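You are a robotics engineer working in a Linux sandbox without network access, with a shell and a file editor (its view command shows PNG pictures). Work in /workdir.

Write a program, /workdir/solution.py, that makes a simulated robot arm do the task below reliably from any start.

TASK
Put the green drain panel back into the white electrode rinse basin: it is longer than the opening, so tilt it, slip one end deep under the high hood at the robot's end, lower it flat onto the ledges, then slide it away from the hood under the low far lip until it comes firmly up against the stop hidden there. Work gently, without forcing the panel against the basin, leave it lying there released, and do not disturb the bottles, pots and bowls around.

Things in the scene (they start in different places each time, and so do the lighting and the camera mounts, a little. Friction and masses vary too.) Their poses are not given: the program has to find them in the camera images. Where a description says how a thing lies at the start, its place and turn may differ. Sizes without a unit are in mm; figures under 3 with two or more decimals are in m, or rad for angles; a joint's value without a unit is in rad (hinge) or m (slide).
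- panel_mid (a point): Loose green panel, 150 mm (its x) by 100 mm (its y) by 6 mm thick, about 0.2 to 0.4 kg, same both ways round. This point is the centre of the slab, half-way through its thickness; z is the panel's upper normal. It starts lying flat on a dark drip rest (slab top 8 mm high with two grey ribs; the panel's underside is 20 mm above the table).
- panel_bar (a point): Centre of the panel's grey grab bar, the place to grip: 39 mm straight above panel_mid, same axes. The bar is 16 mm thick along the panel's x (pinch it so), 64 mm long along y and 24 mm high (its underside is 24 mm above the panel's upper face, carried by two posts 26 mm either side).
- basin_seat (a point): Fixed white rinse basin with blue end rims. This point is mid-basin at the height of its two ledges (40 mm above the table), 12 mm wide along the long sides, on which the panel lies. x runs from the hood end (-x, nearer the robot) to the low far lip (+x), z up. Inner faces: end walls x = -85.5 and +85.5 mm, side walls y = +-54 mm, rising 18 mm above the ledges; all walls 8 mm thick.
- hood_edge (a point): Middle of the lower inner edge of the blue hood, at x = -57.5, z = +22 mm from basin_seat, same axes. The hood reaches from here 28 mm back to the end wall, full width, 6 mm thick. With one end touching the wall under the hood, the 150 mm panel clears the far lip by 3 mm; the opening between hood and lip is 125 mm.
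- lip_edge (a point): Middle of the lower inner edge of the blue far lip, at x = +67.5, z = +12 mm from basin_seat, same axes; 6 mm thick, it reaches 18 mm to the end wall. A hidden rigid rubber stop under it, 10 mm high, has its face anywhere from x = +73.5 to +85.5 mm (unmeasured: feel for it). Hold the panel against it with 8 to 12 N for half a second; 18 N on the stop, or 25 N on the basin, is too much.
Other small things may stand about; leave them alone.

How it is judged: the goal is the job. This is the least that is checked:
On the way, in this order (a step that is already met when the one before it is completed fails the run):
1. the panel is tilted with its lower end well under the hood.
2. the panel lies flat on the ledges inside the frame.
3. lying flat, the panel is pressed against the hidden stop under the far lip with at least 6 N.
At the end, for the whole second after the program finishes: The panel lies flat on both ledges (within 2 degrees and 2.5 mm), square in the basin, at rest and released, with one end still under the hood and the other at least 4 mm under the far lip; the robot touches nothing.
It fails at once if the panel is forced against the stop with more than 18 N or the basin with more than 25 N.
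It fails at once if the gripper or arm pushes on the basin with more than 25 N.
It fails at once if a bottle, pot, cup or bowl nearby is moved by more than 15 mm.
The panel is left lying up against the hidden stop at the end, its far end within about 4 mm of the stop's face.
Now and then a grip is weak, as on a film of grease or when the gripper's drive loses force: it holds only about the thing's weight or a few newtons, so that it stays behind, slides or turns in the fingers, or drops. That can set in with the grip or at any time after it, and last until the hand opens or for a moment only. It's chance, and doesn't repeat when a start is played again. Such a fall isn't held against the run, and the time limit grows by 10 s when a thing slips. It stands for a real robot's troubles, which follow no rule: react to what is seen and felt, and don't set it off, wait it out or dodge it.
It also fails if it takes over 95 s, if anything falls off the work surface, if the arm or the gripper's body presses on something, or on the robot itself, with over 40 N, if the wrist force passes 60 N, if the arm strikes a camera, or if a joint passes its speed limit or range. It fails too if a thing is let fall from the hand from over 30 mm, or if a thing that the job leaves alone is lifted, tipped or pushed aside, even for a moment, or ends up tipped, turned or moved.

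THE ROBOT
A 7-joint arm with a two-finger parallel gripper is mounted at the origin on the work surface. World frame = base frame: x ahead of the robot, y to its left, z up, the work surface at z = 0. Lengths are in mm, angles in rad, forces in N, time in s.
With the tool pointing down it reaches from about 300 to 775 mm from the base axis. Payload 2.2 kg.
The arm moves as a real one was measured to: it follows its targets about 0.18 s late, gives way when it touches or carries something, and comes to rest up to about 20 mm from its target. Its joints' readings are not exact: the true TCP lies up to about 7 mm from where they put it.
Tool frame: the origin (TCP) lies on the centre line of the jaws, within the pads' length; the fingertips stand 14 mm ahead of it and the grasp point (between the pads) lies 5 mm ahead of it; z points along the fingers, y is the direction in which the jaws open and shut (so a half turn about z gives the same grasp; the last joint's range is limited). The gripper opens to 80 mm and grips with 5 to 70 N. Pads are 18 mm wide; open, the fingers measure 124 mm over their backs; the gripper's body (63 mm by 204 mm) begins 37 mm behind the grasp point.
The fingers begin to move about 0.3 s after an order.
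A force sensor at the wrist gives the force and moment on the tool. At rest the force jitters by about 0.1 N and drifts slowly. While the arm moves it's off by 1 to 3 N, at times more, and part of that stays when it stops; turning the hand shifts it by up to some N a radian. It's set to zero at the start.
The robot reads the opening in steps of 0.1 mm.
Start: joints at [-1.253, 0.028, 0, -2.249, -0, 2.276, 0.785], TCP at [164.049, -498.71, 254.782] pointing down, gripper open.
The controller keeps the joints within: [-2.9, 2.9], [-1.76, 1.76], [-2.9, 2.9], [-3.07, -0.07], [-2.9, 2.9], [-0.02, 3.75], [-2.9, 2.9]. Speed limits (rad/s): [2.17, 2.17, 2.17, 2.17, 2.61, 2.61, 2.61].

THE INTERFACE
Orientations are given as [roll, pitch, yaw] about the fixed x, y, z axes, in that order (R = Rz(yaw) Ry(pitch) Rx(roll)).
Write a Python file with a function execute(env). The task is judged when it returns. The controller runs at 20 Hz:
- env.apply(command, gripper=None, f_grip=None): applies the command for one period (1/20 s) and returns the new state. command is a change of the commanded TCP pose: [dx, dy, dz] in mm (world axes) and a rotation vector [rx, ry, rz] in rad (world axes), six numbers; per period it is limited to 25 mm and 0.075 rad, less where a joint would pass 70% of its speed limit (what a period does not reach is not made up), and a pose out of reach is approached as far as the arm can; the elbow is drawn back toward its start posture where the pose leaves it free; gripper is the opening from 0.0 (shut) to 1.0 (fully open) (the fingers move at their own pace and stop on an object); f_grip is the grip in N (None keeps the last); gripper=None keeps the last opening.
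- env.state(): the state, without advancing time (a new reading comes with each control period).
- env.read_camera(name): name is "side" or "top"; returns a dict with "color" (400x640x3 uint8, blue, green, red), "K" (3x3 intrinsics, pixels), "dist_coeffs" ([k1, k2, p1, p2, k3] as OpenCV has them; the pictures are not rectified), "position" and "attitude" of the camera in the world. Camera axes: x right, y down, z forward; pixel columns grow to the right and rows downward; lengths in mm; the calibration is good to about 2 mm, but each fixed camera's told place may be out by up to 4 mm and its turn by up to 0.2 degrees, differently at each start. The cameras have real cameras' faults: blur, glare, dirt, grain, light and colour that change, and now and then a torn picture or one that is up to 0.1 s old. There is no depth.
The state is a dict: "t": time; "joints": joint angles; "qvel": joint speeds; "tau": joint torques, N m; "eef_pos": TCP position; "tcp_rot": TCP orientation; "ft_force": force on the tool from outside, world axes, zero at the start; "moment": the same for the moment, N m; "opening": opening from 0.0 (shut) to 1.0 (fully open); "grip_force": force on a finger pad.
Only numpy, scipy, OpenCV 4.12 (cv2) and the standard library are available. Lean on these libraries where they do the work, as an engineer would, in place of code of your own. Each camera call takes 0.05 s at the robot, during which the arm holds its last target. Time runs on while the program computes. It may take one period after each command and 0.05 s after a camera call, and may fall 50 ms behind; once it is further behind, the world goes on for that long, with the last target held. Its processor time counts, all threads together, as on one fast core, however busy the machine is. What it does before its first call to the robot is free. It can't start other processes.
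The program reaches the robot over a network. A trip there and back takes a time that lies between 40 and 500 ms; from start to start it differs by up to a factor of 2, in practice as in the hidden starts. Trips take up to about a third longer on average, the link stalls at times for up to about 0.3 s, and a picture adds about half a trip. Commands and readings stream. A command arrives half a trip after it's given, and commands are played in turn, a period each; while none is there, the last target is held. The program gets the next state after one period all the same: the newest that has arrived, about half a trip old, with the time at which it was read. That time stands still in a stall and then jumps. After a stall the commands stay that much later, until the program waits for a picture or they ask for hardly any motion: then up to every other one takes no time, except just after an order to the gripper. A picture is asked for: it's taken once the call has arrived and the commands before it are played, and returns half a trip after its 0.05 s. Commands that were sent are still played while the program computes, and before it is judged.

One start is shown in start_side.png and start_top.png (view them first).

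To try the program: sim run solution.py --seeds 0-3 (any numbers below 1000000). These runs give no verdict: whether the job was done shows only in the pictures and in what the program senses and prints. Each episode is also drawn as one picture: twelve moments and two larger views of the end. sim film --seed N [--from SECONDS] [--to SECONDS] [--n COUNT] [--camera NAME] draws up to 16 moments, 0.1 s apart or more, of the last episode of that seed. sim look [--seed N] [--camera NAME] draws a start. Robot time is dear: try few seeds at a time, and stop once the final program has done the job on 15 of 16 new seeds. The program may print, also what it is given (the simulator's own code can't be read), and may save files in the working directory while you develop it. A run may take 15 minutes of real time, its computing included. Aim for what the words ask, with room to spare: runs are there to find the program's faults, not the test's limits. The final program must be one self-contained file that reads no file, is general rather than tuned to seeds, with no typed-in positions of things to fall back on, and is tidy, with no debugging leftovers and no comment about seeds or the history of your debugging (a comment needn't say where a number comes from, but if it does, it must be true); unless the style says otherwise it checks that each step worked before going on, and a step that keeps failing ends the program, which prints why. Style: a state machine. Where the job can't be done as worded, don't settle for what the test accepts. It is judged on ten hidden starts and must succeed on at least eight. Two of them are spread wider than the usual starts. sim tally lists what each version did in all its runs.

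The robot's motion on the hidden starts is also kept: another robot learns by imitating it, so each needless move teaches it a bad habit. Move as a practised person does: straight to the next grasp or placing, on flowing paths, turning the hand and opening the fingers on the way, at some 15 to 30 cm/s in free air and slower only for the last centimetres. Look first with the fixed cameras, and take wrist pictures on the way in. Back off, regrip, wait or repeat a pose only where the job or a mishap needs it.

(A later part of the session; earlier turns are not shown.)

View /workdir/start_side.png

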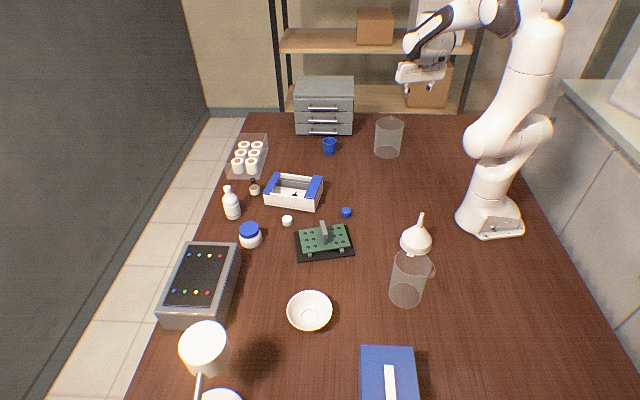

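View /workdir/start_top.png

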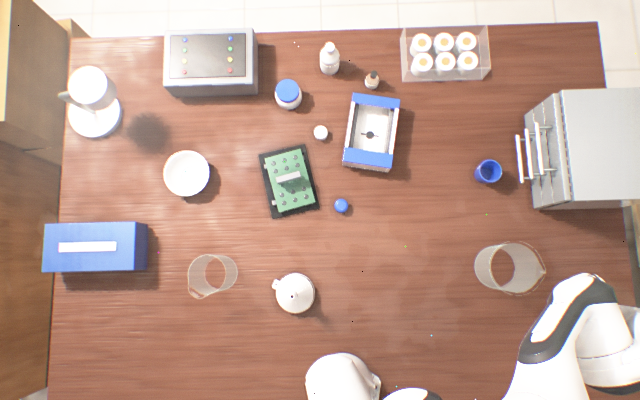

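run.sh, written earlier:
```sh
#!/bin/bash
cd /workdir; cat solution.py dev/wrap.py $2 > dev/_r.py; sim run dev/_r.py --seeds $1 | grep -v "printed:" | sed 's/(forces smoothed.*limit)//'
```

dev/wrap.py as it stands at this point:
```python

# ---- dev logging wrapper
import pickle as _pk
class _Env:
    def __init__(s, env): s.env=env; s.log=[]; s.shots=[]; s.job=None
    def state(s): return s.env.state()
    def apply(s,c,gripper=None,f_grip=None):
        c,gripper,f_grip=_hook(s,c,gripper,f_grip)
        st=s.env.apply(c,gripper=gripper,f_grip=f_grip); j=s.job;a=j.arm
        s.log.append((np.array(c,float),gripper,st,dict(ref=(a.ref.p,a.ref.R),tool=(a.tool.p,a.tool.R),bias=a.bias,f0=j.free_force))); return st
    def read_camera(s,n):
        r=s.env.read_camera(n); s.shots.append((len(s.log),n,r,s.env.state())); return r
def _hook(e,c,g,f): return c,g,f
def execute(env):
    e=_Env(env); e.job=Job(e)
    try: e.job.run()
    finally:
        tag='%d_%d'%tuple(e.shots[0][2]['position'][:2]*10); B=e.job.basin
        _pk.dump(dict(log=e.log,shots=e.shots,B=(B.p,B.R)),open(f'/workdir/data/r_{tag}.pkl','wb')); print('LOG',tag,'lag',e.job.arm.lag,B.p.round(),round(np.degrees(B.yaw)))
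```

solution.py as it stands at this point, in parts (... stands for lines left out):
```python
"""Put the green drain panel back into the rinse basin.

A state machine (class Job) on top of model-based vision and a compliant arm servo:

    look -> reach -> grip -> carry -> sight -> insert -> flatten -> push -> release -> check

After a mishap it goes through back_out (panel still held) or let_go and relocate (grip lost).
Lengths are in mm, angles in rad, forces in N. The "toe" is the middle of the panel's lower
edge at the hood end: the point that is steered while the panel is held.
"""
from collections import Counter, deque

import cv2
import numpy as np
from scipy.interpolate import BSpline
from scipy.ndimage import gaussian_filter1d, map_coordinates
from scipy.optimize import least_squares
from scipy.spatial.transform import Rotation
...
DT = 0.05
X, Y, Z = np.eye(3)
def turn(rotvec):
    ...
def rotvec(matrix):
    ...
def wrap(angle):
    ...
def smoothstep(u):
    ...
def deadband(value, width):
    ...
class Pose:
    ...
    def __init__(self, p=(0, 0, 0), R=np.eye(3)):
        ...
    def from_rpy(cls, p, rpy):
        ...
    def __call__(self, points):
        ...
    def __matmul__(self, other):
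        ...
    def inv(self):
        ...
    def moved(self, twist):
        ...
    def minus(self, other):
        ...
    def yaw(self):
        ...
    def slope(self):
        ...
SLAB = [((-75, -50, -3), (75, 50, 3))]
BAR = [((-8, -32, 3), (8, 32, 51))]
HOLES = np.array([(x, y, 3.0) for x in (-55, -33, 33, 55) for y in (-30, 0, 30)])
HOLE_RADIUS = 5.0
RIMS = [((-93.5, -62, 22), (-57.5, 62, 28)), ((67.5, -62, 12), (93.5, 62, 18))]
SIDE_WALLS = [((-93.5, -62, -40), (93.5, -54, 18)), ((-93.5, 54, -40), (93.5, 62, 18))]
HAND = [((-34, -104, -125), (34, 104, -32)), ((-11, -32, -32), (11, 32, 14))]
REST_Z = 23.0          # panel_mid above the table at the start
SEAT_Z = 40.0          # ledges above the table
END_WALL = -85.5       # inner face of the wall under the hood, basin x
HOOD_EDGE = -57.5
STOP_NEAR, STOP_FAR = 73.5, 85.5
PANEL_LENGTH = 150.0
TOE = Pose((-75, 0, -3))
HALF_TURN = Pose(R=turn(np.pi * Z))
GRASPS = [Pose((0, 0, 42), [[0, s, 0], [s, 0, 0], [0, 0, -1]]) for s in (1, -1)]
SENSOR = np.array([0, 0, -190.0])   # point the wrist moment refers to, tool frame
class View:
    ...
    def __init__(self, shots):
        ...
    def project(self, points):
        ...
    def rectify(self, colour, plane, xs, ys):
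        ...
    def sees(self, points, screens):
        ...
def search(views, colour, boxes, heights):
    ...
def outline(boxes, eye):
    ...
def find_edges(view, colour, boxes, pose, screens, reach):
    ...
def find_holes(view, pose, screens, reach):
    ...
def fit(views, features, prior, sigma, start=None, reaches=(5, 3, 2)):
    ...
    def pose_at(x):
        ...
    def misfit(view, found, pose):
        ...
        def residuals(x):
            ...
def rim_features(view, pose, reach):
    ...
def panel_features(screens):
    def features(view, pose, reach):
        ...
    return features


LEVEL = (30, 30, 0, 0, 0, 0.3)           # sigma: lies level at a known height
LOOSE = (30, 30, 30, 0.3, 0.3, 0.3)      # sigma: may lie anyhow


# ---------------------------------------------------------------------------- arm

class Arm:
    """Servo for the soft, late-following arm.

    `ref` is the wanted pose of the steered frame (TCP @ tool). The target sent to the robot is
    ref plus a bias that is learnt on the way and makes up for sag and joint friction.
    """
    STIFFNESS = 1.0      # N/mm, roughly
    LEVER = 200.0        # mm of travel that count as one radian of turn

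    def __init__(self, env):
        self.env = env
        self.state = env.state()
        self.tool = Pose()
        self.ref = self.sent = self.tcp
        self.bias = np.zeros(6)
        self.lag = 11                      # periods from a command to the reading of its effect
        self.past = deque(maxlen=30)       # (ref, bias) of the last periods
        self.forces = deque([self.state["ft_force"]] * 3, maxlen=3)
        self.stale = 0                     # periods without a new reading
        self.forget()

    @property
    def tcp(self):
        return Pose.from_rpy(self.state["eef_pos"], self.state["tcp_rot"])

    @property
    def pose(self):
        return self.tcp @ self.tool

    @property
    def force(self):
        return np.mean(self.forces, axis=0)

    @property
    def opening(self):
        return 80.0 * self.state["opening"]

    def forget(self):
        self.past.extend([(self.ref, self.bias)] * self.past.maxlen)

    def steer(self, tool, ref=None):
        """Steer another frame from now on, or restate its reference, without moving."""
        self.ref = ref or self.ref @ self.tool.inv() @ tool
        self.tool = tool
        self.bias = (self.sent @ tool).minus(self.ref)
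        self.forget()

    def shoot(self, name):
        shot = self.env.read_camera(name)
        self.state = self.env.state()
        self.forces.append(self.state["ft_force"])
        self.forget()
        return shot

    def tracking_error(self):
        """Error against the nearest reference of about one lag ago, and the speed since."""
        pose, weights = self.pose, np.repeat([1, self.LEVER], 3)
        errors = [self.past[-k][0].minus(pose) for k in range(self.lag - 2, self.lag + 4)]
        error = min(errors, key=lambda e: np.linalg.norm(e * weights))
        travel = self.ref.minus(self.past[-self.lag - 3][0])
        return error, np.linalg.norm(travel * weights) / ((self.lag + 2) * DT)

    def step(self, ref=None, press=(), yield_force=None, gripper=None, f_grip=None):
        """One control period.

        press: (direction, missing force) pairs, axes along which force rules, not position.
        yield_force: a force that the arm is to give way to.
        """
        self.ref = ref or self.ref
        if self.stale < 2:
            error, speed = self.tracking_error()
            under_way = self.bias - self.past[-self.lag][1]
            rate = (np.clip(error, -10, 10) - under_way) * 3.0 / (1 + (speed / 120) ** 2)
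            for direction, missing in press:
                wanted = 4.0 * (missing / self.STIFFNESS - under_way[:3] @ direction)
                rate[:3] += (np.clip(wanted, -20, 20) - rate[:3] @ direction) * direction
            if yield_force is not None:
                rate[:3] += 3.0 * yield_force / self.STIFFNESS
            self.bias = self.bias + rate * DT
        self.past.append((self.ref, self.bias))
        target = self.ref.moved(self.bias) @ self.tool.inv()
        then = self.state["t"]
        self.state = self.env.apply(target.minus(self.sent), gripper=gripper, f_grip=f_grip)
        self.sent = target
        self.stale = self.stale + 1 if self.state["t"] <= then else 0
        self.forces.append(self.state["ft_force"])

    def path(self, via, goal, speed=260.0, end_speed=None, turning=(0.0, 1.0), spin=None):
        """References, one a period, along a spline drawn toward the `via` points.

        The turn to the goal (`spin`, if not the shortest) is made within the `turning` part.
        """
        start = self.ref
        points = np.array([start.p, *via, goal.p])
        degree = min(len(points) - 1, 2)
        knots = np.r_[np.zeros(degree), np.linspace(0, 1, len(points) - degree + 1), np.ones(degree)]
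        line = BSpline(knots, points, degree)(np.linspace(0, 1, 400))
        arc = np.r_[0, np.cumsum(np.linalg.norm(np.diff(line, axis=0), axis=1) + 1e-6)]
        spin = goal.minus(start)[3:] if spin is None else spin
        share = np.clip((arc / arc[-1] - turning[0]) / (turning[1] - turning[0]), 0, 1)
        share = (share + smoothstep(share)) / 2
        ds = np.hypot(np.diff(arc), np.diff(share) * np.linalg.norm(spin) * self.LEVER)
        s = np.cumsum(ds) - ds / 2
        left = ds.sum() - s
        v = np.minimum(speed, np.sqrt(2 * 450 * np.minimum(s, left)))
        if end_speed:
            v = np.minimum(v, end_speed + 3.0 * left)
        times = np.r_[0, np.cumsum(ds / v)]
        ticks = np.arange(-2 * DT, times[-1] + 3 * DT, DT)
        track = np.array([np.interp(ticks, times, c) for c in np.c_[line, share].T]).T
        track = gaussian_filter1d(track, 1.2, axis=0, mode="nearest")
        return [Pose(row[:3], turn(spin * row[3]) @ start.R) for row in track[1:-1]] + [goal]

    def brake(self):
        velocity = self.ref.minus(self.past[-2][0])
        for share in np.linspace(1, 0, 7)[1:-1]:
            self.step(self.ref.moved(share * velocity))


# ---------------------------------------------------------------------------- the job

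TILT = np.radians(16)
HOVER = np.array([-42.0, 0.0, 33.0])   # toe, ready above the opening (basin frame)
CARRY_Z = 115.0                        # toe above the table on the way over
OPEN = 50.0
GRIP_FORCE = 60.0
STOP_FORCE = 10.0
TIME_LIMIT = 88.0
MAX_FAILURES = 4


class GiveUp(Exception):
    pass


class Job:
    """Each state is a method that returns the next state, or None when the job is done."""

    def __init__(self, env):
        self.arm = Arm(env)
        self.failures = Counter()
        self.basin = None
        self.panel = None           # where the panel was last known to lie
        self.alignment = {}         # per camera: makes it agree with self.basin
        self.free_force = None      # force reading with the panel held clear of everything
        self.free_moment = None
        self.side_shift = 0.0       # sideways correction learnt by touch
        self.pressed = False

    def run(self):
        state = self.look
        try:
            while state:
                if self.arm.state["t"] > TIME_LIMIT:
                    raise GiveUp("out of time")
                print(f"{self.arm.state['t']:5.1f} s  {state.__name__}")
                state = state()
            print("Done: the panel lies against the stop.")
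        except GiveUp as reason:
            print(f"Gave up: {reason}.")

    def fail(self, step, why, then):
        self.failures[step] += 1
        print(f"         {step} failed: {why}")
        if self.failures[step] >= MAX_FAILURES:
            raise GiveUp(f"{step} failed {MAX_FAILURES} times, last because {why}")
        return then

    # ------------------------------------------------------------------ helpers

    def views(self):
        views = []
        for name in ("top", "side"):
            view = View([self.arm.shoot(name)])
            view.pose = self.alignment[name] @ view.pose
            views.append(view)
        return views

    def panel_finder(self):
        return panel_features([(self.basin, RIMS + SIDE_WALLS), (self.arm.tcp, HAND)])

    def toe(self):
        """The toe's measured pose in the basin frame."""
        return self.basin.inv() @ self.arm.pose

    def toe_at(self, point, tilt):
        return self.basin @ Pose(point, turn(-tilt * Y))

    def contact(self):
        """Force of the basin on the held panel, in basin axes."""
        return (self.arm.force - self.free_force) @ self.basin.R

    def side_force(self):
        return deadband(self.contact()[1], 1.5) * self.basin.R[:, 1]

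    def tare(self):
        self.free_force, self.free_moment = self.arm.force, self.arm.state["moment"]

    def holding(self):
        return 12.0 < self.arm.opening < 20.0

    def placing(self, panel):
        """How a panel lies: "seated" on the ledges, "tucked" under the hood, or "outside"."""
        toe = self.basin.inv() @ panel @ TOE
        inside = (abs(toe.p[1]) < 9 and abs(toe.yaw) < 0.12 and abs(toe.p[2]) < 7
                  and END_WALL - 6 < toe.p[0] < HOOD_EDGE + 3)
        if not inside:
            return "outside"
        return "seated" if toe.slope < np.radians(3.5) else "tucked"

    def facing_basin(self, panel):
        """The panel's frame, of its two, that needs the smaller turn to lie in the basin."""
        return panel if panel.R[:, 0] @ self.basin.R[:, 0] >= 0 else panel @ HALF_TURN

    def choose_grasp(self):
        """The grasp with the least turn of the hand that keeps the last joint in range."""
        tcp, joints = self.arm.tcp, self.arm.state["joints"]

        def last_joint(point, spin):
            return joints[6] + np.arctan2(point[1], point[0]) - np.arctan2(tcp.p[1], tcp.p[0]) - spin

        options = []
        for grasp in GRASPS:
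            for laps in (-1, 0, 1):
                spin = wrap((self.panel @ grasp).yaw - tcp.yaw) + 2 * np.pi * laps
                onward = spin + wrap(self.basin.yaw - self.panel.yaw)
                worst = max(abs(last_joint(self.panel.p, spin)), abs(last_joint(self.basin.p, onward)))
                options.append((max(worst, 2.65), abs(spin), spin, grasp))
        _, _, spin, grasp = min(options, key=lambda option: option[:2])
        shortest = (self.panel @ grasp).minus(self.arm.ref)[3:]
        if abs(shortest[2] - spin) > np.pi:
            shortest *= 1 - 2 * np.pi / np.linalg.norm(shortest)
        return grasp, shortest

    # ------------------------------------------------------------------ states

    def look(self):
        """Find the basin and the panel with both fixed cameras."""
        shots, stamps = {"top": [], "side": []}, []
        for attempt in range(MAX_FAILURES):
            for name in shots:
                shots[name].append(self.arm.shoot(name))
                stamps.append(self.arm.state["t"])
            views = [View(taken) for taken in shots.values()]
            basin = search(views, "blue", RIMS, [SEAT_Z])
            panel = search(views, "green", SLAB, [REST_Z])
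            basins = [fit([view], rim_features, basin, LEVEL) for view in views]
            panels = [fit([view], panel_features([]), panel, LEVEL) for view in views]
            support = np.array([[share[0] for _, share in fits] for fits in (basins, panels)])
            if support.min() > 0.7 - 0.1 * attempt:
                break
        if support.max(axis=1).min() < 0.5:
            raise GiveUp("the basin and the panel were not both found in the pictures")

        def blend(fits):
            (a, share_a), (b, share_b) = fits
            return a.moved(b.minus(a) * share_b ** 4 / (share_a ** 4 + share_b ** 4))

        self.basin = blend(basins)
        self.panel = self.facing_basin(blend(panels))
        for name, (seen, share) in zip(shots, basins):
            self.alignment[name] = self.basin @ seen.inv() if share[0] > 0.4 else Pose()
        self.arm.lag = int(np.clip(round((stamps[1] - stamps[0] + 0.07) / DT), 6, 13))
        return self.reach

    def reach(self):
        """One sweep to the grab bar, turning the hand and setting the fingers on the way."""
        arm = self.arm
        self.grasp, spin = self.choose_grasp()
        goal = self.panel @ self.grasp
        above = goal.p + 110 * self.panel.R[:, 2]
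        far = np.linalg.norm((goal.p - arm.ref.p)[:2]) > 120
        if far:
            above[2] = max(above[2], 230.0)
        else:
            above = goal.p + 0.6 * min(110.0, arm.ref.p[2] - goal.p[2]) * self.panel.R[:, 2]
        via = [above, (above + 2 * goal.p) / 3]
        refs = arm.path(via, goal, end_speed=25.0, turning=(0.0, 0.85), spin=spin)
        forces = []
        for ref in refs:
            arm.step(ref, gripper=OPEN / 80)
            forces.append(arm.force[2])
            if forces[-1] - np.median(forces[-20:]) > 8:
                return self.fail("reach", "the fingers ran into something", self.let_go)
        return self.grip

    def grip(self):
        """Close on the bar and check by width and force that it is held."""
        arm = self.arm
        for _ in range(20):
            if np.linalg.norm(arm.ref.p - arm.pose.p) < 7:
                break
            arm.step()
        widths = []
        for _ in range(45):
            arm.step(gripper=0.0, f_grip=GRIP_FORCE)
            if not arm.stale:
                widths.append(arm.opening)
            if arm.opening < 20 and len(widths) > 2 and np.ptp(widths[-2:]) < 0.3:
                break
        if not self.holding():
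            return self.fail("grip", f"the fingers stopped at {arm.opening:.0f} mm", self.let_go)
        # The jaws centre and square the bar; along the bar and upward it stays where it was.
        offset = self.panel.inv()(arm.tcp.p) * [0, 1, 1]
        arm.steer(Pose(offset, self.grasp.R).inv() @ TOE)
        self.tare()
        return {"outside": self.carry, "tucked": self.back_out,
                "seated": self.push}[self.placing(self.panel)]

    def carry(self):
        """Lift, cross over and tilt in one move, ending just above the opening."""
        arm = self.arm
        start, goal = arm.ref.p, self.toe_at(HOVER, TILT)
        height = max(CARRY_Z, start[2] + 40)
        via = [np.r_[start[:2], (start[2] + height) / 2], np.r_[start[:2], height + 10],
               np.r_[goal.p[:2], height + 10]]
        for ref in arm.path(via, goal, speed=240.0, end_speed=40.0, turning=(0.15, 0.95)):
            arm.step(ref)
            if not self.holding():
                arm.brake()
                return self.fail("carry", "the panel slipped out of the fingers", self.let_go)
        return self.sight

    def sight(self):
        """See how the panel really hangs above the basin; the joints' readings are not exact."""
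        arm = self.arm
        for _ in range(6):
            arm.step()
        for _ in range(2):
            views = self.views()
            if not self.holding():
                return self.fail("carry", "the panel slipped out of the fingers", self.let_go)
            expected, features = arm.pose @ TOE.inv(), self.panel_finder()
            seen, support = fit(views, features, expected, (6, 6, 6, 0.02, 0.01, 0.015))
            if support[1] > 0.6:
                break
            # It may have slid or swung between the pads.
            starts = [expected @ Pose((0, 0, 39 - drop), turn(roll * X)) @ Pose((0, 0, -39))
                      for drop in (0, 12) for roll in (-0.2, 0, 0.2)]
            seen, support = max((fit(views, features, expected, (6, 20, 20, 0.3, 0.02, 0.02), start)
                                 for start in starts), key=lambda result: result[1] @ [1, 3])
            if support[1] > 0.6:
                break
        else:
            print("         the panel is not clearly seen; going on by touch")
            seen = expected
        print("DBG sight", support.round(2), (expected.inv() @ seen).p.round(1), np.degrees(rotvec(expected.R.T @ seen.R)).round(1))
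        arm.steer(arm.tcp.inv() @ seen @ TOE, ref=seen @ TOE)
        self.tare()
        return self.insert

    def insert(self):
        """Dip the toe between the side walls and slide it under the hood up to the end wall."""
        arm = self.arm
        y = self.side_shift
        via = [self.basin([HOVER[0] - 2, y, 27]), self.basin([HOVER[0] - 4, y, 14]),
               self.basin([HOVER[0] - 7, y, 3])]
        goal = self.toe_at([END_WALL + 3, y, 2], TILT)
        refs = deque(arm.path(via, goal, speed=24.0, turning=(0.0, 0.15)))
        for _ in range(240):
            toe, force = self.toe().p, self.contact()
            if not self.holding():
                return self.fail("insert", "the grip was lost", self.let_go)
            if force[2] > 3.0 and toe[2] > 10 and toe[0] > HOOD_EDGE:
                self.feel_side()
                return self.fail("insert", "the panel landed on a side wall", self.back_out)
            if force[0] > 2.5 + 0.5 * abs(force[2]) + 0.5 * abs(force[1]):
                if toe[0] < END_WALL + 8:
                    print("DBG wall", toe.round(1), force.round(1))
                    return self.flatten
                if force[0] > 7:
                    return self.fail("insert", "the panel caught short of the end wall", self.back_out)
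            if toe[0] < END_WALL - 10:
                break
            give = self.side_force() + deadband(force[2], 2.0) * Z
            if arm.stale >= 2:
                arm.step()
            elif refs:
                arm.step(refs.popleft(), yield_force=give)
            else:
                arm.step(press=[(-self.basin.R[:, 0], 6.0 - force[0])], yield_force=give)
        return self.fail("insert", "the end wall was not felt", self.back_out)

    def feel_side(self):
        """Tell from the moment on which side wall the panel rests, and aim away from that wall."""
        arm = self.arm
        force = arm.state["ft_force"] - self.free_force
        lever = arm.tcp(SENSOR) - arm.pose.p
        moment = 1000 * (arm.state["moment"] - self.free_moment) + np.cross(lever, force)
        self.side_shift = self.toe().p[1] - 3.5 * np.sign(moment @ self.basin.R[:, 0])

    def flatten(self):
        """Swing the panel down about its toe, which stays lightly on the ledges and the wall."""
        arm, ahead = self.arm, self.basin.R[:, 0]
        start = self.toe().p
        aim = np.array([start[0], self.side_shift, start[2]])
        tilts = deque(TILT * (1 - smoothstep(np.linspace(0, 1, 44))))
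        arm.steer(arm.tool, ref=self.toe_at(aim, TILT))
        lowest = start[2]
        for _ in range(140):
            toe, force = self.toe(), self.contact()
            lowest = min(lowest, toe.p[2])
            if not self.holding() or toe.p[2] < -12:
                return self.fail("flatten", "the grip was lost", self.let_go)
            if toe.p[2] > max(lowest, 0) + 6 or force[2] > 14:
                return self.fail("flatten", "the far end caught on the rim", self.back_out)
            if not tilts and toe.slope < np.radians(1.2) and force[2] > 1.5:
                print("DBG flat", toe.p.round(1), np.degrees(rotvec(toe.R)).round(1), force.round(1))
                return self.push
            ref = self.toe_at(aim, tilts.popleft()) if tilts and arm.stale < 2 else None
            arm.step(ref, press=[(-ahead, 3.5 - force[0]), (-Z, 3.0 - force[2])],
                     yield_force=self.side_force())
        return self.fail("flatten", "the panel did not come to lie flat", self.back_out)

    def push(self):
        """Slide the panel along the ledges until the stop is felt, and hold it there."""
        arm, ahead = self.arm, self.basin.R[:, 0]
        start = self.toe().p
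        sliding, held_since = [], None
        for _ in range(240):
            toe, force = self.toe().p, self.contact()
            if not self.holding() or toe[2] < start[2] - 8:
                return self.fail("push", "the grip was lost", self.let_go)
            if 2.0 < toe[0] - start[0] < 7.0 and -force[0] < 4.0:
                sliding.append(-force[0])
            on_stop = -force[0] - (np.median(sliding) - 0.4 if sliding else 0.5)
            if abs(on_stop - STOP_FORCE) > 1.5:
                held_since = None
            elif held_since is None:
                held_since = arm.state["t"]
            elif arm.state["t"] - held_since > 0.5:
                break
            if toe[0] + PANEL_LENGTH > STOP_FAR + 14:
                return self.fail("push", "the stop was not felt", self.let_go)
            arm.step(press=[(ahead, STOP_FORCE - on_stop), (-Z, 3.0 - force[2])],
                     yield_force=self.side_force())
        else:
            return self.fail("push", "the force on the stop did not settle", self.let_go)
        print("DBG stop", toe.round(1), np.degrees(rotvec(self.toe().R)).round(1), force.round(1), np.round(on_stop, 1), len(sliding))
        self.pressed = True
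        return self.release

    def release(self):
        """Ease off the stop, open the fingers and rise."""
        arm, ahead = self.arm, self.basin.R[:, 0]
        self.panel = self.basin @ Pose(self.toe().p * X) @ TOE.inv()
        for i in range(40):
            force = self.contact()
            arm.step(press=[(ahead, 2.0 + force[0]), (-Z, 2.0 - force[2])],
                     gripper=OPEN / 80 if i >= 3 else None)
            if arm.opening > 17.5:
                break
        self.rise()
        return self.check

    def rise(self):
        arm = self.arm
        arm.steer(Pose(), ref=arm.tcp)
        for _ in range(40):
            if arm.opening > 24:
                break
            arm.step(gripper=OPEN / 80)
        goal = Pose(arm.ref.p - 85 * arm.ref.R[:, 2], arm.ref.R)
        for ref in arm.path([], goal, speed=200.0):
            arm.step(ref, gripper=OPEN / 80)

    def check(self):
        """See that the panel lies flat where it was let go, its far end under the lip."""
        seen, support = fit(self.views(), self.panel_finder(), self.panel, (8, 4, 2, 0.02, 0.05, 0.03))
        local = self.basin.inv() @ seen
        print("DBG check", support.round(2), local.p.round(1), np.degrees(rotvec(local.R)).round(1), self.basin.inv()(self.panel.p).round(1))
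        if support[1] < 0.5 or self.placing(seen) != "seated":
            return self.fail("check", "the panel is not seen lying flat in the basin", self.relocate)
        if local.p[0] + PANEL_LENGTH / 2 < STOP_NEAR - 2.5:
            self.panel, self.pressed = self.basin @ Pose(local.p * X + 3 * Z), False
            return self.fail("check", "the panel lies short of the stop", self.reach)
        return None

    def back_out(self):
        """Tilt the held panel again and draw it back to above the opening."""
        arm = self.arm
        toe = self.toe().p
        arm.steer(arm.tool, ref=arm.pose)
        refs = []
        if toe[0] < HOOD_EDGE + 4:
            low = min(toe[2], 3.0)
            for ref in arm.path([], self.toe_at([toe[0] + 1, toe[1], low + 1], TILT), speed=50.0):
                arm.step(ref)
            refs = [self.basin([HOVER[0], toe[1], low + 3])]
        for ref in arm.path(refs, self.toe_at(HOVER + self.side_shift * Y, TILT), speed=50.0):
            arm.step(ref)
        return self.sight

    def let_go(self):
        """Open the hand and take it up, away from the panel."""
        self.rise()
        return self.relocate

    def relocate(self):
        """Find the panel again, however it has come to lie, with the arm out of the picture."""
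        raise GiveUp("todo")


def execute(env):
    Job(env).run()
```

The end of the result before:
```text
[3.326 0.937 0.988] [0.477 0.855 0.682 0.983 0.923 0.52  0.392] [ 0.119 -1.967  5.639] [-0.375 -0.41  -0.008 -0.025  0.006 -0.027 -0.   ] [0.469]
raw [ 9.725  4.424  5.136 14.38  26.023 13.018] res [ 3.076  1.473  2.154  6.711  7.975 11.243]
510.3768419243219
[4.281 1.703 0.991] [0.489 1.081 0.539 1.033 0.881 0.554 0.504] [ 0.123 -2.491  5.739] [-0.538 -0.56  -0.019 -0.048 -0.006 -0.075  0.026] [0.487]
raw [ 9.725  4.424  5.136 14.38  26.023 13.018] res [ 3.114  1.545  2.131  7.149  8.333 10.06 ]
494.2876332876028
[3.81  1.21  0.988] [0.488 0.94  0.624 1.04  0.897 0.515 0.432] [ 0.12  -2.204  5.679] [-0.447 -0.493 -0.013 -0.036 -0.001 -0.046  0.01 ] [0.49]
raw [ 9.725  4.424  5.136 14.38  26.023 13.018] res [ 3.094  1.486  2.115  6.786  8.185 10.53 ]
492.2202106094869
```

```bash
cd /workdir; python3 - <<'E'
s=open('solution.py').read()
head=s[:s.index('# ---------------------------------------------------------------------------- arm')]
head=head.replace("After a mishap it goes through back_out (panel still held) or let_go and relocate (grip lost).",
"After a mishap it goes through back_out (panel still held) or let_go, relocate and step_aside\n(grip lost), and joins the sequence again.")
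tail='''# ---------------------------------------------------------------------------- arm

# Links as modified Denavit-Hartenberg rows (a in m, d in m, alpha in quarter turns), and the
# springs and friction of the arm's controller, fitted to logged motion (SI units).
LINKS = [(0, 0.333, 0), (0, 0, -1), (0, 0.316, 1), (0.0825, 0, 1), (-0.0825, 0.384, -1),
         (0, 0, 1), (0.088, 0.206, 1)]
LINK_POSES = [Pose((a, 0, 0), turn(alpha * np.pi / 2 * X)) @ Pose((0, 0, d)) for a, d, alpha in LINKS]
JOINT_SPRINGS = np.diag([40.0, 30, 50, 25, 35, 25, 10])
TCP_SPRINGS = np.diag([335.0, 335, 335, 9.4, 9.4, 9.4])
JOINT_FRICTION = np.array([0.48, 0.85, 0.68, 0.98, 0.92, 0.52, 0.39])
SAG_FORCE = 2.5
MM = np.repeat([1000.0, 1.0], 3)     # turns an SI twist into mm and rad


def jacobians(joints, tool):
    """Jacobians (SI) at the TCP and at the origin of the frame `tool` on it."""
    frame, axes, origins = Pose(), [], []
    for link, angle in zip(LINK_POSES, joints):
        frame = frame @ link @ Pose(R=turn(angle * Z))
        axes.append(frame.R[:, 2])
        origins.append(frame.p)
    axes, origins = np.array(axes), np.array(origins)
    return [np.c_[np.cross(axes, point - origins), axes].T for point in (frame.p, frame(tool.p / 1000))]


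class Arm:
    """Servo for the soft, late-following arm.

    `ref` is the wanted pose of the steered frame (TCP @ tool). The target sent to the robot
    leads it by what the model says sag and joint friction take, plus a bias learnt on the way.
    """
    STIFFNESS = 0.6      # N/mm, roughly
    LEVER = 200.0        # mm of travel that count as one radian of turn

    def __init__(self, env):
        self.env = env
        self.state = env.state()
        self.tool = Pose()
        self.ref = self.sent = self.tcp
        self.lead = np.zeros(6)
        self.bias = np.zeros(6)
        self.drag = np.zeros(7)            # share of its friction that each joint is pulling
        self.load = np.zeros(3)            # outside force that the lead makes up for
        self.lag = 11                      # periods from a command to the reading of its effect
        self.past = deque(maxlen=30)       # (ref, bias) of the last periods
        self.forces = deque([self.state["ft_force"]] * 3, maxlen=3)
        self.stale = 0                     # periods without a new reading
        self.forget()
        self.lead = self.model_lead(self.ref, (), None)
        self.sent = self.ref.moved(self.lead)

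    @property
    def tcp(self):
        return Pose.from_rpy(self.state["eef_pos"], self.state["tcp_rot"])

    @property
    def pose(self):
        return self.tcp @ self.tool

    @property
    def force(self):
        return np.mean(self.forces, axis=0)

    @property
    def opening(self):
        return 80.0 * self.state["opening"]

    @property
    def stalled(self):
        return self.stale >= 2

    def forget(self):
        self.past.extend([(self.ref, self.bias)] * self.past.maxlen)

    def steer(self, tool, ref=None):
        """Steer another frame from now on, or restate its reference, without moving."""
        self.ref = ref or self.ref @ self.tool.inv() @ tool
        self.tool = tool
        self.lead = self.model_lead(self.ref, (), None)
        self.bias = (self.sent @ tool).minus(self.ref) - self.lead
        self.forget()

    def relax(self, gripper=None):
        """Stay where the arm is and take the strain out of it."""
        self.steer(self.tool, ref=self.pose)
        self.drag *= 0.3
        for share in (0.85, 0.7, 0.55, 0.4, 0.3, 0.0):
            self.bias = self.bias * share
            self.forget()
            self.step(gripper=gripper)

    def shoot(self, name):
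        shot = self.env.read_camera(name)
        self.state = self.env.state()
        self.forces.extend([self.state["ft_force"]] * 2)
        self.forget()
        return shot

    def model_lead(self, ref, press, push_back):
        """How far the target must lead the reference for the arm to follow it."""
        at_tcp, J = jacobians(self.state["joints"], self.tool)
        inverse = np.linalg.pinv(J)
        elbow_drift = (np.eye(7) - inverse @ J) @ self.state["qvel"] * DT
        travel = inverse @ (ref.minus(self.ref) / MM) + elbow_drift
        self.drag = np.clip(self.drag + travel / 0.0025, -1, 1)
        give = MM[:, None] * J @ np.linalg.inv(JOINT_SPRINGS + at_tcp.T @ TCP_SPRINGS @ at_tcp)
        lead = give @ (JOINT_FRICTION * self.drag - J[:3].T @ self.load + at_tcp[2] * SAG_FORCE)
        if push_back is not None:
            bend = -give @ J[:3].T @ push_back
            for direction, _ in press:
                bend[:3] -= (bend[:3] @ direction) * direction
            lead += bend
        return lead

    def tracking_error(self):
        """Error against the nearest reference of about one lag ago, and the speed since."""
        pose, weights = self.pose, np.repeat([1, self.LEVER], 3)
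        errors = [self.past[-k][0].minus(pose) for k in range(self.lag - 1, self.lag + 5)]
        error = min(errors, key=lambda e: np.linalg.norm(e * weights))
        travel = self.ref.minus(self.past[-self.lag - 3][0])
        return error, np.linalg.norm(travel * weights) / ((self.lag + 2) * DT)

    def step(self, ref=None, press=(), give_way=None, push_back=None, gripper=None, f_grip=None):
        """One control period.

        press: (direction, missing force) pairs, the axes along which force rules, not position.
        give_way: a force to yield to. push_back: a force that is not to bend the hand aside.
        """
        ref = ref or self.ref
        self.lead += 0.4 * (self.model_lead(ref, press, push_back) - self.lead)
        self.ref = ref
        if not self.stalled:
            error, speed = self.tracking_error()
            under_way = self.bias - self.past[-self.lag][1]
            rate = (np.clip(error, -10, 10) - under_way) * 2.0 / (1 + (speed / 100) ** 2)
            for direction, missing in press:
                wanted = 4.0 * (missing / self.STIFFNESS - under_way[:3] @ direction)
                rate[:3] += (np.clip(wanted, -25, 25) - rate[:3] @ direction) * direction
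            if give_way is not None:
                rate[:3] += 2.0 * give_way / self.STIFFNESS
            self.bias = self.bias + rate * DT
        self.past.append((ref, self.bias))
        target = ref.moved(self.lead + self.bias) @ self.tool.inv()
        then = self.state["t"]
        self.state = self.env.apply(target.minus(self.sent), gripper=gripper, f_grip=f_grip)
        self.sent = target
        self.stale = self.stale + 1 if self.state["t"] <= then else 0
        self.forces.append(self.state["ft_force"])

    def path(self, via, goal, speed=290.0, end_speed=None, turning=(0.0, 1.0), spin=None):
        """References, one a period, along a spline drawn toward the `via` points.

        The turn to the goal (`spin`, if not the shortest) is made within the `turning` part.
        """
        start = self.ref
        points = np.array([start.p, *via, goal.p])
        degree = min(len(points) - 1, 3)
        knots = np.r_[np.zeros(degree), np.linspace(0, 1, len(points) - degree + 1), np.ones(degree)]
        line = BSpline(knots, points, degree)(np.linspace(0, 1, 400))
        arc = np.r_[0, np.cumsum(np.linalg.norm(np.diff(line, axis=0), axis=1) + 1e-6)]
        spin = goal.minus(start)[3:] if spin is None else spin
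        share = np.clip((arc / arc[-1] - turning[0]) / (turning[1] - turning[0]), 0, 1)
        share = (share + smoothstep(share)) / 2
        ds = np.hypot(np.diff(arc), np.diff(share) * np.linalg.norm(spin) * self.LEVER)
        s = np.cumsum(ds) - ds / 2
        left = ds.sum() - s
        v = np.minimum(speed, np.sqrt(2 * 400 * np.minimum(s, left)))
        if end_speed:
            v = np.minimum(v, end_speed + 3.0 * left)
        times = np.r_[0, np.cumsum(ds / v)]
        ticks = np.arange(-2 * DT, times[-1] + 3 * DT, DT)
        track = np.array([np.interp(ticks, times, c) for c in np.c_[line, share].T]).T
        track = gaussian_filter1d(track, 1.2, axis=0, mode="nearest")
        return [Pose(row[:3], turn(spin * row[3]) @ start.R) for row in track[1:-1]] + [goal]

    def follow(self, refs, gripper=None):
        for ref in refs:
            self.step(ref, gripper=gripper)

    def brake(self):
        velocity = self.ref.minus(self.past[-2][0])
        for share in np.linspace(1, 0, 7)[1:-1]:
            self.step(self.ref.moved(share * velocity))


# ---------------------------------------------------------------------------- the job

TILT = np.radians(16)
HOVER = np.array([-42.0, 0.0, 36.0])   # toe, ready above the opening (basin frame)
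CARRY_Z = 125.0                        # toe above the table on the way over
OPEN = 50.0 / 80.0
GRIP_FORCE = 60.0
PANEL_WEIGHT = 3.0
STOP_FORCE = 10.0
TIME_LIMIT = 88.0
MAX_FAILURES = 4


class GiveUp(Exception):
    pass


class Job:
    """Each state is a method that returns the next state, or None when the job is done."""

    def __init__(self, env):
        self.arm = Arm(env)
        self.failures = Counter()
        self.basin = None
        self.panel = None           # where the panel was last known to lie
        self.grasp = None           # the TCP in the panel's frame
        self.alignment = {}         # per camera: makes it agree with self.basin
        self.free_force = None      # wrist readings with the panel held clear of everything
        self.free_moment = None
        self.side_shift = 0.0       # sideways correction learnt by touch
        self.stop_x = None          # basin x of panel_mid when it was pressed on the stop

    def run(self):
        state = self.look
        try:
            while state:
                if self.arm.state["t"] > TIME_LIMIT:
                    raise GiveUp("out of time")
                print(f"{self.arm.state['t']:5.1f} s  {state.__name__}")
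                state = state()
            print("Done: the panel lies against the stop.")
        except GiveUp as reason:
            print(f"Gave up: {reason}.")

    def fail(self, step, why, then):
        self.failures[step] += 1
        print(f"         {step} failed: {why}")
        if self.failures[step] >= MAX_FAILURES:
            raise GiveUp(f"{step} failed {MAX_FAILURES} times, last because {why}")
        return then

    # ------------------------------------------------------------------ helpers

    def view(self, name):
        view = View([self.arm.shoot(name)])
        view.pose = self.alignment[name] @ view.pose
        return view

    def panel_finder(self):
        return panel_features([(self.basin, RIMS + SIDE_WALLS), (self.arm.tcp, HAND)])

    def toe(self):
        """The toe's measured pose in the basin frame."""
        return self.basin.inv() @ self.arm.pose

    def toe_at(self, point, tilt):
        return self.basin @ Pose(point, turn(-tilt * Y))

    def tare(self):
        self.free_force, self.free_moment = self.arm.force, self.arm.state["moment"]

    def contact(self):
        """Force of the basin on the held panel, in basin axes."""
        return (self.arm.force - self.free_force) @ self.basin.R

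    def side_force(self):
        return deadband(self.contact()[1], 1.2) * self.basin.R[:, 1]

    def dropped(self):
        return self.arm.opening < 12.0

    def grip_sound(self):
        return 12.0 <= self.arm.opening < 19.0 and self.arm.state["grip_force"] > 8.0

    def placing(self, panel):
        """How a panel lies: "seated" on the ledges, "dipped" with its toe on them, or "outside"."""
        toe = self.basin.inv() @ panel @ TOE
        if not (abs(toe.p[1]) < 9 and abs(toe.yaw) < 0.12 and abs(toe.p[2]) < 7
                and END_WALL - 6 < toe.p[0] < -25):
            return "outside"
        return "seated" if toe.slope < np.radians(3.5) else "dipped"

    def at_stop(self, panel):
        x = self.basin.inv()(panel.p)[0]
        return (self.stop_x is not None and self.placing(panel) == "seated"
                and x > max(self.stop_x, STOP_NEAR - PANEL_LENGTH / 2) - 3.0)

    def facing_basin(self, panel):
        """The panel's frame, of its two, that needs the smaller turn to lie in the basin."""
        return panel if panel.R[:, 0] @ self.basin.R[:, 0] >= 0 else panel @ HALF_TURN

    def choose_grasp(self):
        """The grasp with the least turn of the hand that keeps the last joint in range."""
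        tcp, joints = self.arm.tcp, self.arm.state["joints"]

        def last_joint(point, spin):
            return joints[6] + np.arctan2(point[1], point[0]) - np.arctan2(tcp.p[1], tcp.p[0]) - spin

        options = []
        for grasp in GRASPS:
            for laps in (-1, 0, 1):
                spin = wrap((self.panel @ grasp).yaw - tcp.yaw) + 2 * np.pi * laps
                onward = spin + wrap(self.basin.yaw - self.panel.yaw)
                worst = max(abs(last_joint(self.panel.p, spin)), abs(last_joint(self.basin.p, onward)))
                options.append((max(worst, 2.6), abs(spin), spin, grasp))
        _, _, spin, grasp = min(options, key=lambda option: option[:2])
        turn_to = (self.panel @ grasp).minus(self.arm.ref)[3:]
        if abs(turn_to[2] - spin) > np.pi:
            turn_to *= 1 - 2 * np.pi / np.linalg.norm(turn_to)
        return grasp, turn_to

    def feel_side(self):
        """Tell from the moment on which side wall the panel rests, and aim away from that wall."""
        arm = self.arm
        force = arm.state["ft_force"] - self.free_force
        lever = arm.tcp(SENSOR) - arm.pose.p
        moment = 1000 * (arm.state["moment"] - self.free_moment) + np.cross(lever, force)
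        self.side_shift = self.toe().p[1] - 4.0 * np.sign(moment @ self.basin.R[:, 0])

    def open_and_rise(self):
        arm = self.arm
        arm.load = np.zeros(3)
        arm.relax(gripper=OPEN)
        arm.steer(Pose())
        for _ in range(30):
            if arm.opening > 19:
                break
            arm.step(gripper=OPEN)
        if arm.ref.p[2] < 150:
            arm.follow(arm.path([], Pose(arm.ref.p - 80 * arm.ref.R[:, 2], arm.ref.R), speed=200.0))

    # ------------------------------------------------------------------ the job's states

    def look(self):
        """Find the basin and the panel with both fixed cameras."""
        shots, stamps = {"top": [], "side": []}, []
        for attempt in range(MAX_FAILURES):
            for name in shots:
                shots[name].append(self.arm.shoot(name))
                stamps.append(self.arm.state["t"])
            views = [View(taken) for taken in shots.values()]
            basin = search(views, "blue", RIMS, [SEAT_Z])
            panel = search(views, "green", SLAB, [REST_Z])
            basins = [fit([view], rim_features, basin, LEVEL) for view in views]
            panels = [fit([view], panel_features([]), panel, LEVEL) for view in views]
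            support = np.array([[share[0] for _, share in fits] for fits in (basins, panels)])
            if support.min() > 0.65 - 0.1 * attempt:
                break
        if support.max(axis=1).min() < 0.5:
            raise GiveUp("the basin and the panel were not both found in the pictures")

        def blend(fits):
            (a, share_a), (b, share_b) = fits
            return a.moved(b.minus(a) * share_b ** 4 / (share_a ** 4 + share_b ** 4))

        self.basin = blend(basins)
        self.panel = self.facing_basin(blend(panels))
        for name, (seen, share) in zip(shots, basins):
            self.alignment[name] = self.basin @ seen.inv() if share[0] > 0.4 else Pose()
        self.arm.lag = int(np.clip(round((stamps[1] - stamps[0] + 0.07) / DT), 6, 13))
        return self.reach

    def reach(self):
        """One sweep to the grab bar, turning the hand and setting the fingers on the way."""
        arm = self.arm
        self.grasp, spin = self.choose_grasp()
        goal, normal = self.panel @ self.grasp, self.panel.R[:, 2]
        height = np.clip(0.8 * (arm.ref.p[2] - goal.p[2]), 50, 150)
        via = [goal.p + height * normal, goal.p + 0.5 * height * normal]
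        forces = []
        for ref in arm.path(via, goal, end_speed=30.0, turning=(0.0, 0.9), spin=spin):
            arm.step(ref, gripper=OPEN)
            forces.append(arm.force[2])
            if forces[-1] - np.median(forces[-20:]) > 7:
                return self.fail("reach", "the fingers ran into something", self.let_go)
        return self.grip

    def grip(self):
        """Close on the bar and check by width and force that it is held."""
        arm = self.arm
        placing = self.placing(self.panel)
        closing_force = GRIP_FORCE if placing == "outside" else 15.0   # gently near the stop
        self.tare()
        for _ in range(45):
            if arm.opening > 30:
                self.tare()
            arm.step(gripper=0.0, f_grip=closing_force)
            if self.dropped() or (self.grip_sound() and arm.opening < 17):
                break
        if not self.grip_sound():
            why = f"the fingers stopped at {arm.opening:.0f} mm with {arm.state['grip_force']:.0f} N"
            return self.fail("grip", why, self.let_go)
        arm.step(f_grip=GRIP_FORCE)
        arm.load = -PANEL_WEIGHT * Z * (placing != "seated")
        self.free_force = self.free_force - PANEL_WEIGHT * Z
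        # The jaws centre and square the bar; along the bar and upward it stays where it was.
        offset = self.panel.inv()(arm.tcp.p) * [0, 1, 1]
        arm.steer(Pose(offset, self.grasp.R).inv() @ TOE)
        arm.bias += np.r_[0, 0, -arm.load[2] / arm.STIFFNESS, 0, 0, 0]
        arm.forget()
        return {"outside": self.carry, "dipped": self.back_out, "seated": self.push}[placing]

    def carry(self):
        """Lift, cross over and tilt in one move, ending just above the opening."""
        arm = self.arm
        start, goal = arm.ref.p, self.toe_at(HOVER, TILT)
        height = max(CARRY_Z, start[2] + 50)
        via = [start + 45 * Z, np.r_[start[:2], height], np.r_[goal.p[:2], height], goal.p + 15 * Z]
        for ref in arm.path(via, goal, speed=260.0, end_speed=40.0, turning=(0.12, 0.92)):
            arm.step(ref)
            if self.dropped():
                arm.brake()
                return self.fail("carry", "the panel slipped out of the fingers", self.let_go)
        return self.sight

    def sight(self):
        """See how the panel really hangs at the basin; the joints' readings are not exact."""
        arm = self.arm
        for _ in range(3):
            arm.step()
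        for _ in range(2):
            top, earlier = self.view("top"), arm.tcp
            views = [top, self.view("side")]
            top.pose = arm.tcp @ earlier.inv() @ top.pose     # the hand may have crept in between
            if self.dropped():
                return self.fail("carry", "the panel slipped out of the fingers", self.let_go)
            expected, features = arm.pose @ TOE.inv(), self.panel_finder()
            seen, support = fit(views, features, expected, (6, 6, 3, 0.02, 0.01, 0.015))
            if support[1] > 0.6:
                break
            # It may have slid or swung between the pads.
            starts = [expected @ Pose((0, 0, 39 - drop), turn(roll * X)) @ Pose((0, 0, -39))
                      for drop in (0, 12) for roll in (-0.2, 0, 0.2)]
            seen, support = max((fit(views, features, expected, (6, 20, 20, 0.3, 0.05, 0.02), start)
                                 for start in starts), key=lambda result: result[1] @ [1, 3])
            if support[1] > 0.6:
                break
        else:
            print("         the panel is not clearly seen; going on by touch")
            seen = expected
        print("DBG sight", support.round(2), ((seen.p - expected.p) @ self.basin.R).round(1), np.degrees(rotvec(expected.R.T @ seen.R)).round(1), "at", (self.basin.inv() @ expected @ TOE).p.round(1))
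        if np.linalg.norm(seen.p - expected.p) > 3.5:
            self.side_shift = 0.0
        arm.steer(arm.tcp.inv() @ seen @ TOE, ref=seen @ TOE)
        self.tare()
        return self.insert

    def insert(self):
        """Dip the toe between the side walls and slide it under the hood up to the end wall."""
        arm, y = self.arm, self.side_shift
        via = []
        if self.toe().p[2] > 14:
            via = [self.basin([HOVER[0] - dx, y, z]) for dx, z in ((2, 30), (4, 18), (7, 4), (18, 3))]
        goal = self.toe_at([END_WALL - 2, y, 3], TILT)
        refs = deque(arm.path(via, goal, speed=30.0, end_speed=10.0, turning=(0.0, 0.15)))
        for _ in range(240):
            toe, force = self.toe().p, self.contact()
            if self.dropped() or (toe[2] < 8 and not self.grip_sound()):
                return self.fail("insert", "the grip gave way", self.let_go)
            if force[2] > 3.5 and toe[2] > 9 and toe[0] > HOOD_EDGE:
                self.feel_side()
                return self.fail("insert", "the panel landed on a side wall", self.back_out)
            if force[0] > 1.8 + 0.5 * abs(force[2]) + 0.5 * abs(force[1]):
                if toe[0] < END_WALL + 6:
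                    print("DBG wall", toe.round(1), force.round(1))
                    return self.flatten
                if force[0] > 7:
                    return self.fail("insert", "the panel caught short of the end wall", self.back_out)
            if toe[0] < END_WALL - 10:
                break
            give_way = self.side_force() + deadband(force[2], 2.0) * Z
            if refs:
                arm.step(None if arm.stalled else refs.popleft(), give_way=give_way)
            else:
                arm.step(press=[(-self.basin.R[:, 0], 5.0 - force[0])], give_way=give_way)
        return self.fail("insert", "the end wall was not felt", self.back_out)

    def flatten(self):
        """Swing the panel down about its toe, which stays lightly on the ledges and the wall."""
        arm, ahead = self.arm, self.basin.R[:, 0]
        start = self.toe().p
        pivot = self.basin.inv()(arm.ref.p)
        tilts = deque(TILT * (1 - smoothstep(np.linspace(0, 1, 36))))
        lowest = start[2]
        for _ in range(140):
            toe, force = self.toe(), self.contact()
            lowest = min(lowest, toe.p[2])
            if not self.grip_sound() or toe.p[2] < -12:
                return self.fail("flatten", "the grip gave way", self.let_go)
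            if toe.p[2] > max(lowest, 0) + 7 or force[2] > 14:
                return self.fail("flatten", "the far end caught on the rim", self.back_out)
            if not tilts and toe.slope < np.radians(1.5) and force[2] > 1.5 and toe.p[2] < 6:
                print("DBG flat", toe.p.round(1), np.degrees(rotvec(toe.R)).round(1), force.round(1))
                return self.push
            ref = self.toe_at(pivot, tilts.popleft()) if tilts and not arm.stalled else None
            arm.step(ref, press=[(-ahead, 3.0 - force[0]), (-Z, 3.0 - force[2])],
                     give_way=self.side_force())
        return self.fail("flatten", "the panel did not come to lie flat", self.back_out)

    def push(self):
        """Slide the panel along the ledges until the stop is felt, and hold it there."""
        arm, ahead = self.arm, self.basin.R[:, 0]
        start = self.toe().p
        arm.steer(arm.tool, ref=Pose(arm.pose.p, arm.ref.R))
        refs = deque(arm.path([], Pose(arm.ref.p + 8 * ahead, self.basin.R), speed=20.0))
        sliding, held_since = [], None
        for _ in range(240):
            toe, force = self.toe().p, self.contact()
            if not self.grip_sound() or toe[2] < start[2] - 8:
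                return self.fail("push", "the grip gave way", self.let_go)
            if toe[0] - start[0] > 35:
                return self.fail("push", "the stop was not felt", self.let_go)
            if 3.0 < toe[0] - start[0] < 8.0 and -force[0] < 3.5:
                sliding.append(-force[0])
            on_stop = -force[0] - (np.median(sliding) - 0.3 if sliding else 0.5)
            if abs(on_stop - STOP_FORCE) > 1.5:
                held_since = None
            elif held_since is None:
                held_since = arm.state["t"]
            elif arm.state["t"] - held_since > 0.5:
                break
            press = [(-Z, 3.5 - force[2])]
            if refs:
                arm.step(None if arm.stalled else refs.popleft(), press, self.side_force())
            else:
                arm.step(None, press + [(ahead, STOP_FORCE - on_stop)], self.side_force(), force[0] * ahead)
        else:
            return self.fail("push", "the force on the stop did not settle", self.let_go)
        print("DBG stop", toe.round(1), np.degrees(rotvec(self.toe().R)).round(1), force.round(1), np.round(on_stop, 1), len(sliding))
        self.panel = self.basin @ Pose(toe * X) @ TOE.inv()
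        self.stop_x = toe[0] + PANEL_LENGTH / 2
        return self.release

    def release(self):
        """Ease off the stop, open the fingers and rise."""
        self.open_and_rise()
        return self.check

    def check(self):
        """See that the panel lies flat where it was let go, its far end under the lip."""
        seen, support = fit([self.view("side")], self.panel_finder(), self.panel,
                            (8, 4, 1.5, 0.02, 0.05, 0.03))
        local = self.basin.inv() @ seen
        print("DBG check", support.round(2), local.p.round(1), np.degrees(rotvec(local.R)).round(1), self.basin.inv()(self.panel.p).round(1))
        if support[0] > 0.4 and self.at_stop(seen):
            return None
        return self.fail("check", "the panel is not seen lying against the stop", self.step_aside)

    # ------------------------------------------------------------------ states after a mishap

    def back_out(self):
        """Bring the held panel back to its tilt, clear of the basin, for a fresh look."""
        arm, toe = self.arm, self.toe().p
        arm.relax()
        if toe[0] < HOOD_EDGE + 3 and toe[2] < 16:
            goal = [max(toe[0] + 4, END_WALL + 10), toe[1], 4]
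        else:
            goal = HOVER + self.side_shift * Y
        arm.follow(arm.path([], self.toe_at(goal, TILT), speed=60.0))
        return self.sight

    def let_go(self):
        """Open the hand and take it up, away from the panel."""
        self.open_and_rise()
        return self.relocate

    def relocate(self):
        """Look whether the panel lies level where it lay before, or on the ledges."""
        view, features = self.view("side"), self.panel_finder()
        priors = [self.basin @ Pose((x, 0, 3)) for x in (-8, 4)] + [self.panel]
        for prior in priors:
            seen, support = fit([view], features, prior, (8, 8, 0, 0, 0, 0.1))
            if support[0] > 0.7:
                self.panel = seen
                return self.reach
        return self.step_aside

    def step_aside(self):
        """Take the arm out of both pictures and find the panel, however it has come to lie."""
        arm = self.arm
        here = arm.ref
        bearing = np.arctan2(here.p[1], here.p[0])
        swing = max(bearing - 0.75, -1.3) - bearing
        goal = Pose(turn((bearing + swing) * Z) @ [450, 0, 260],
                    turn((here.yaw + swing / 2) * Z) @ turn(np.pi * X))
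        arm.follow(arm.path([np.r_[here.p[:2], 260]], goal))
        for _ in range(MAX_FAILURES):
            views, features = [self.view("top"), self.view("side")], self.panel_finder()
            rough = self.facing_basin(search(views, "green", SLAB, [3, 23, 43, 63]))
            starts = [rough @ Pose(R=turn(0.25 * lean)) for lean in (0 * X, X, -X, Y, -Y)]
            starts += [self.toe_at([x, 0, 0], tilt) @ TOE.inv()
                       for x, tilt in ((-82, 0), (-68, 0), (-75, 0.13), (-50, 0.16))]
            seen, support = max((fit(views, features, start, LOOSE, reaches=(7, 4, 2)) for start in starts),
                                key=lambda result: result[1].sum())
            print("DBG aside", support.round(2), (self.basin.inv() @ seen).p.round(1), np.degrees((self.basin.inv() @ seen).minus(Pose())[3:]).round(1))
            if support.mean() > 0.5:
                break
        else:
            raise GiveUp("the panel cannot be found again")
        if seen.slope > np.radians(40):
            raise GiveUp("the panel lies too steeply to be gripped")
        self.panel = self.facing_basin(seen)
        return None if self.at_stop(self.panel) else self.reach


def execute(env):
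    Job(env).run()
'''
open('solution.py','w').write(head+tail)
E
cat > dev/probe.py <<'E'
def _probe(self):
    arm=self.arm; ys=[]
    T0=arm.tool
    arm.follow(arm.path([],self.toe_at([-76,0,4],TILT),speed=30)); 
    for _ in range(12): arm.step()
    self.tare()
    for d,n in ((self.basin.R[:,1],0),(-self.basin.R[:,1],1),(-Z,2)):
        if n==2:
            arm.relax(); arm.follow(arm.path([],self.toe_at([-76,np.mean(ys),4],TILT),speed=30))
            for _ in range(12): arm.step()
        for _ in range(90):
            f=-(arm.force-self.free_force)@d
            if f>2.5: break
            arm.step(press=[(d,4.5-f)])
        ys.append(self.toe().p[1])
    print('PROBE width %.1f centre %.1f z %.1f'%(ys[0]-ys[1],(ys[0]+ys[1])/2,self.toe().p[2]))
    self.truth=((ys[0]+ys[1])/2,self.toe().p[2],T0.p,T0.R)
    return None
Job.flatten=_probe
E
sed -i 's/B=(B.p,B.R))/B=(B.p,B.R),truth=getattr(e.job,"truth",None))/' dev/wrap.py
dev/run.sh 1-3
```

```text
seed 1: ran (37.31 s, 0.42 s of it while the program computed)
  peaks : {'wrist_N': 14.09, 'joint_speed': 0.49}
      0.0 s  look
      0.8 s  reach
      5.3 s  grip
      6.4 s  carry
             carry failed: the panel slipped out of the fingers
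      7.7 s  let_go
      9.8 s  relocate
     10.4 s  reach
     12.1 s  grip
     13.2 s  carry
     16.0 s  sight
    DBG sight [0.44 0.74] [-6.2 -5.2 -9.1] [-0.2  0.3  0.2] at [-36.6   3.4  34.7]
     17.3 s  insert
             insert failed: the panel caught short of the end wall
     19.8 s  back_out
     20.6 s  sight
    DBG sight [0.12 0.71] [0.1 2.4 1.2] [-0.1  0.1  0.1] at [-56.   -8.5   6.7]
     21.8 s  insert
             insert failed: the panel caught short of the end wall
     23.1 s  back_out
     23.9 s  sight
    DBG sight [0.14 0.82] [0.4 4.  2.8] [-0.2  0.1  0.1] at [-56.  -13.5   3.3]
     25.1 s  insert
    DBG wall [-85.4  -4.9   3.5] [ 4.5 -3.1 -2.2]
     28.0 s  flatten
    DBG flat [-87.9  -4.9  -2.5] [ 0.7 -1.3  0.4] [ 1.1 -3.   5.4]
     30.1 s  push
    DBG stop [-78.6  -5.   -0.3] [ 0.2  1.1 -0.5] [-12.2   0.5   6.7] 11.0 4
     33.2 s  release
     35.2 s  check
    DBG check [0.57] [-3.2  0.4  2.9] [ 0.1 -0.5 -0.1] [-3.6  0.   3. ]
    Done: the panel lies against the stop.
    LOG 2582_374 lag 10 [ 474. -261.   40.] 9
seed 2: ran (24.07 s, 0.3 s of it while the program computed)
  peaks : {'wrist_N': 13.62, 'joint_speed': 0.36}
      0.0 s  look
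      0.7 s  reach
      4.9 s  grip
      6.0 s  carry
      8.6 s  sight
    DBG sight [0.58 1.  ] [-0.3 -2.6 -0.4] [-0.1  0.2 -0. ] at [-41.7   0.3  34.9]
      9.7 s  insert
    DBG wall [-84.3   0.8   4.6] [2.3 0.2 0.2]
     13.0 s  flatten
    DBG flat [-85.6  -2.2  -0.6] [-0.5 -1.3 -0. ] [ 1.8 -0.6  3.1]
     15.0 s  push
    DBG stop [-72.8   0.1   1.9] [ 0.2  0.4 -0.2] [-11.3   1.2   4.6] 10.8 7
     20.4 s  release
     22.2 s  check
    DBG check [0.55] [2.3 1.9 2.8] [ 0.2 -0.4 -0.2] [ 2.2 -0.   3. ]
    Done: the panel lies against the stop.
    LOG 2678_554 lag 9 [620. 157.  40.] -14
seed 3: ran (26.36 s, 0.22 s of it while the program computed)
  peaks : {'wrist_N': 15.66, 'joint_speed': 0.36}
      0.0 s  look
      0.8 s  reach
      4.4 s  grip
      5.6 s  carry
      8.8 s  sight
    DBG sight [0.51 1.  ] [-4.4 -1.1  0.4] [-0.1  0.2 -0.3] at [-39.1  -3.   33.8]
     10.1 s  insert
    DBG wall [-83.3   0.9   4.9] [ 2.4 -0.  -0.4]
     13.3 s  flatten
    DBG flat [-84.5  -2.    1.4] [-0.5 -1.3 -0.1] [ 2.2 -1.1  4. ]
     15.5 s  push
    DBG stop [-69.2   0.3   5.1] [-0.1  0.4  0. ] [-11.    3.3   4.3] 10.2 5
     22.4 s  release
     24.4 s  check
    DBG check [0.64] [ 5.1 -0.1  3. ] [0.2 0.1 0.1] [5.8 0.  3. ]
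    Done: the panel lies against the stop.
    LOG 2811_384 lag 10 [536. 248.  40.] 6
seed 1 drawn, picture: /workdir/pics/film_19_1.png
seed 2 drawn, picture: /workdir/pics/film_19_2.png
seed 3 drawn, picture: /workdir/pics/film_19_3.png
3 run
```

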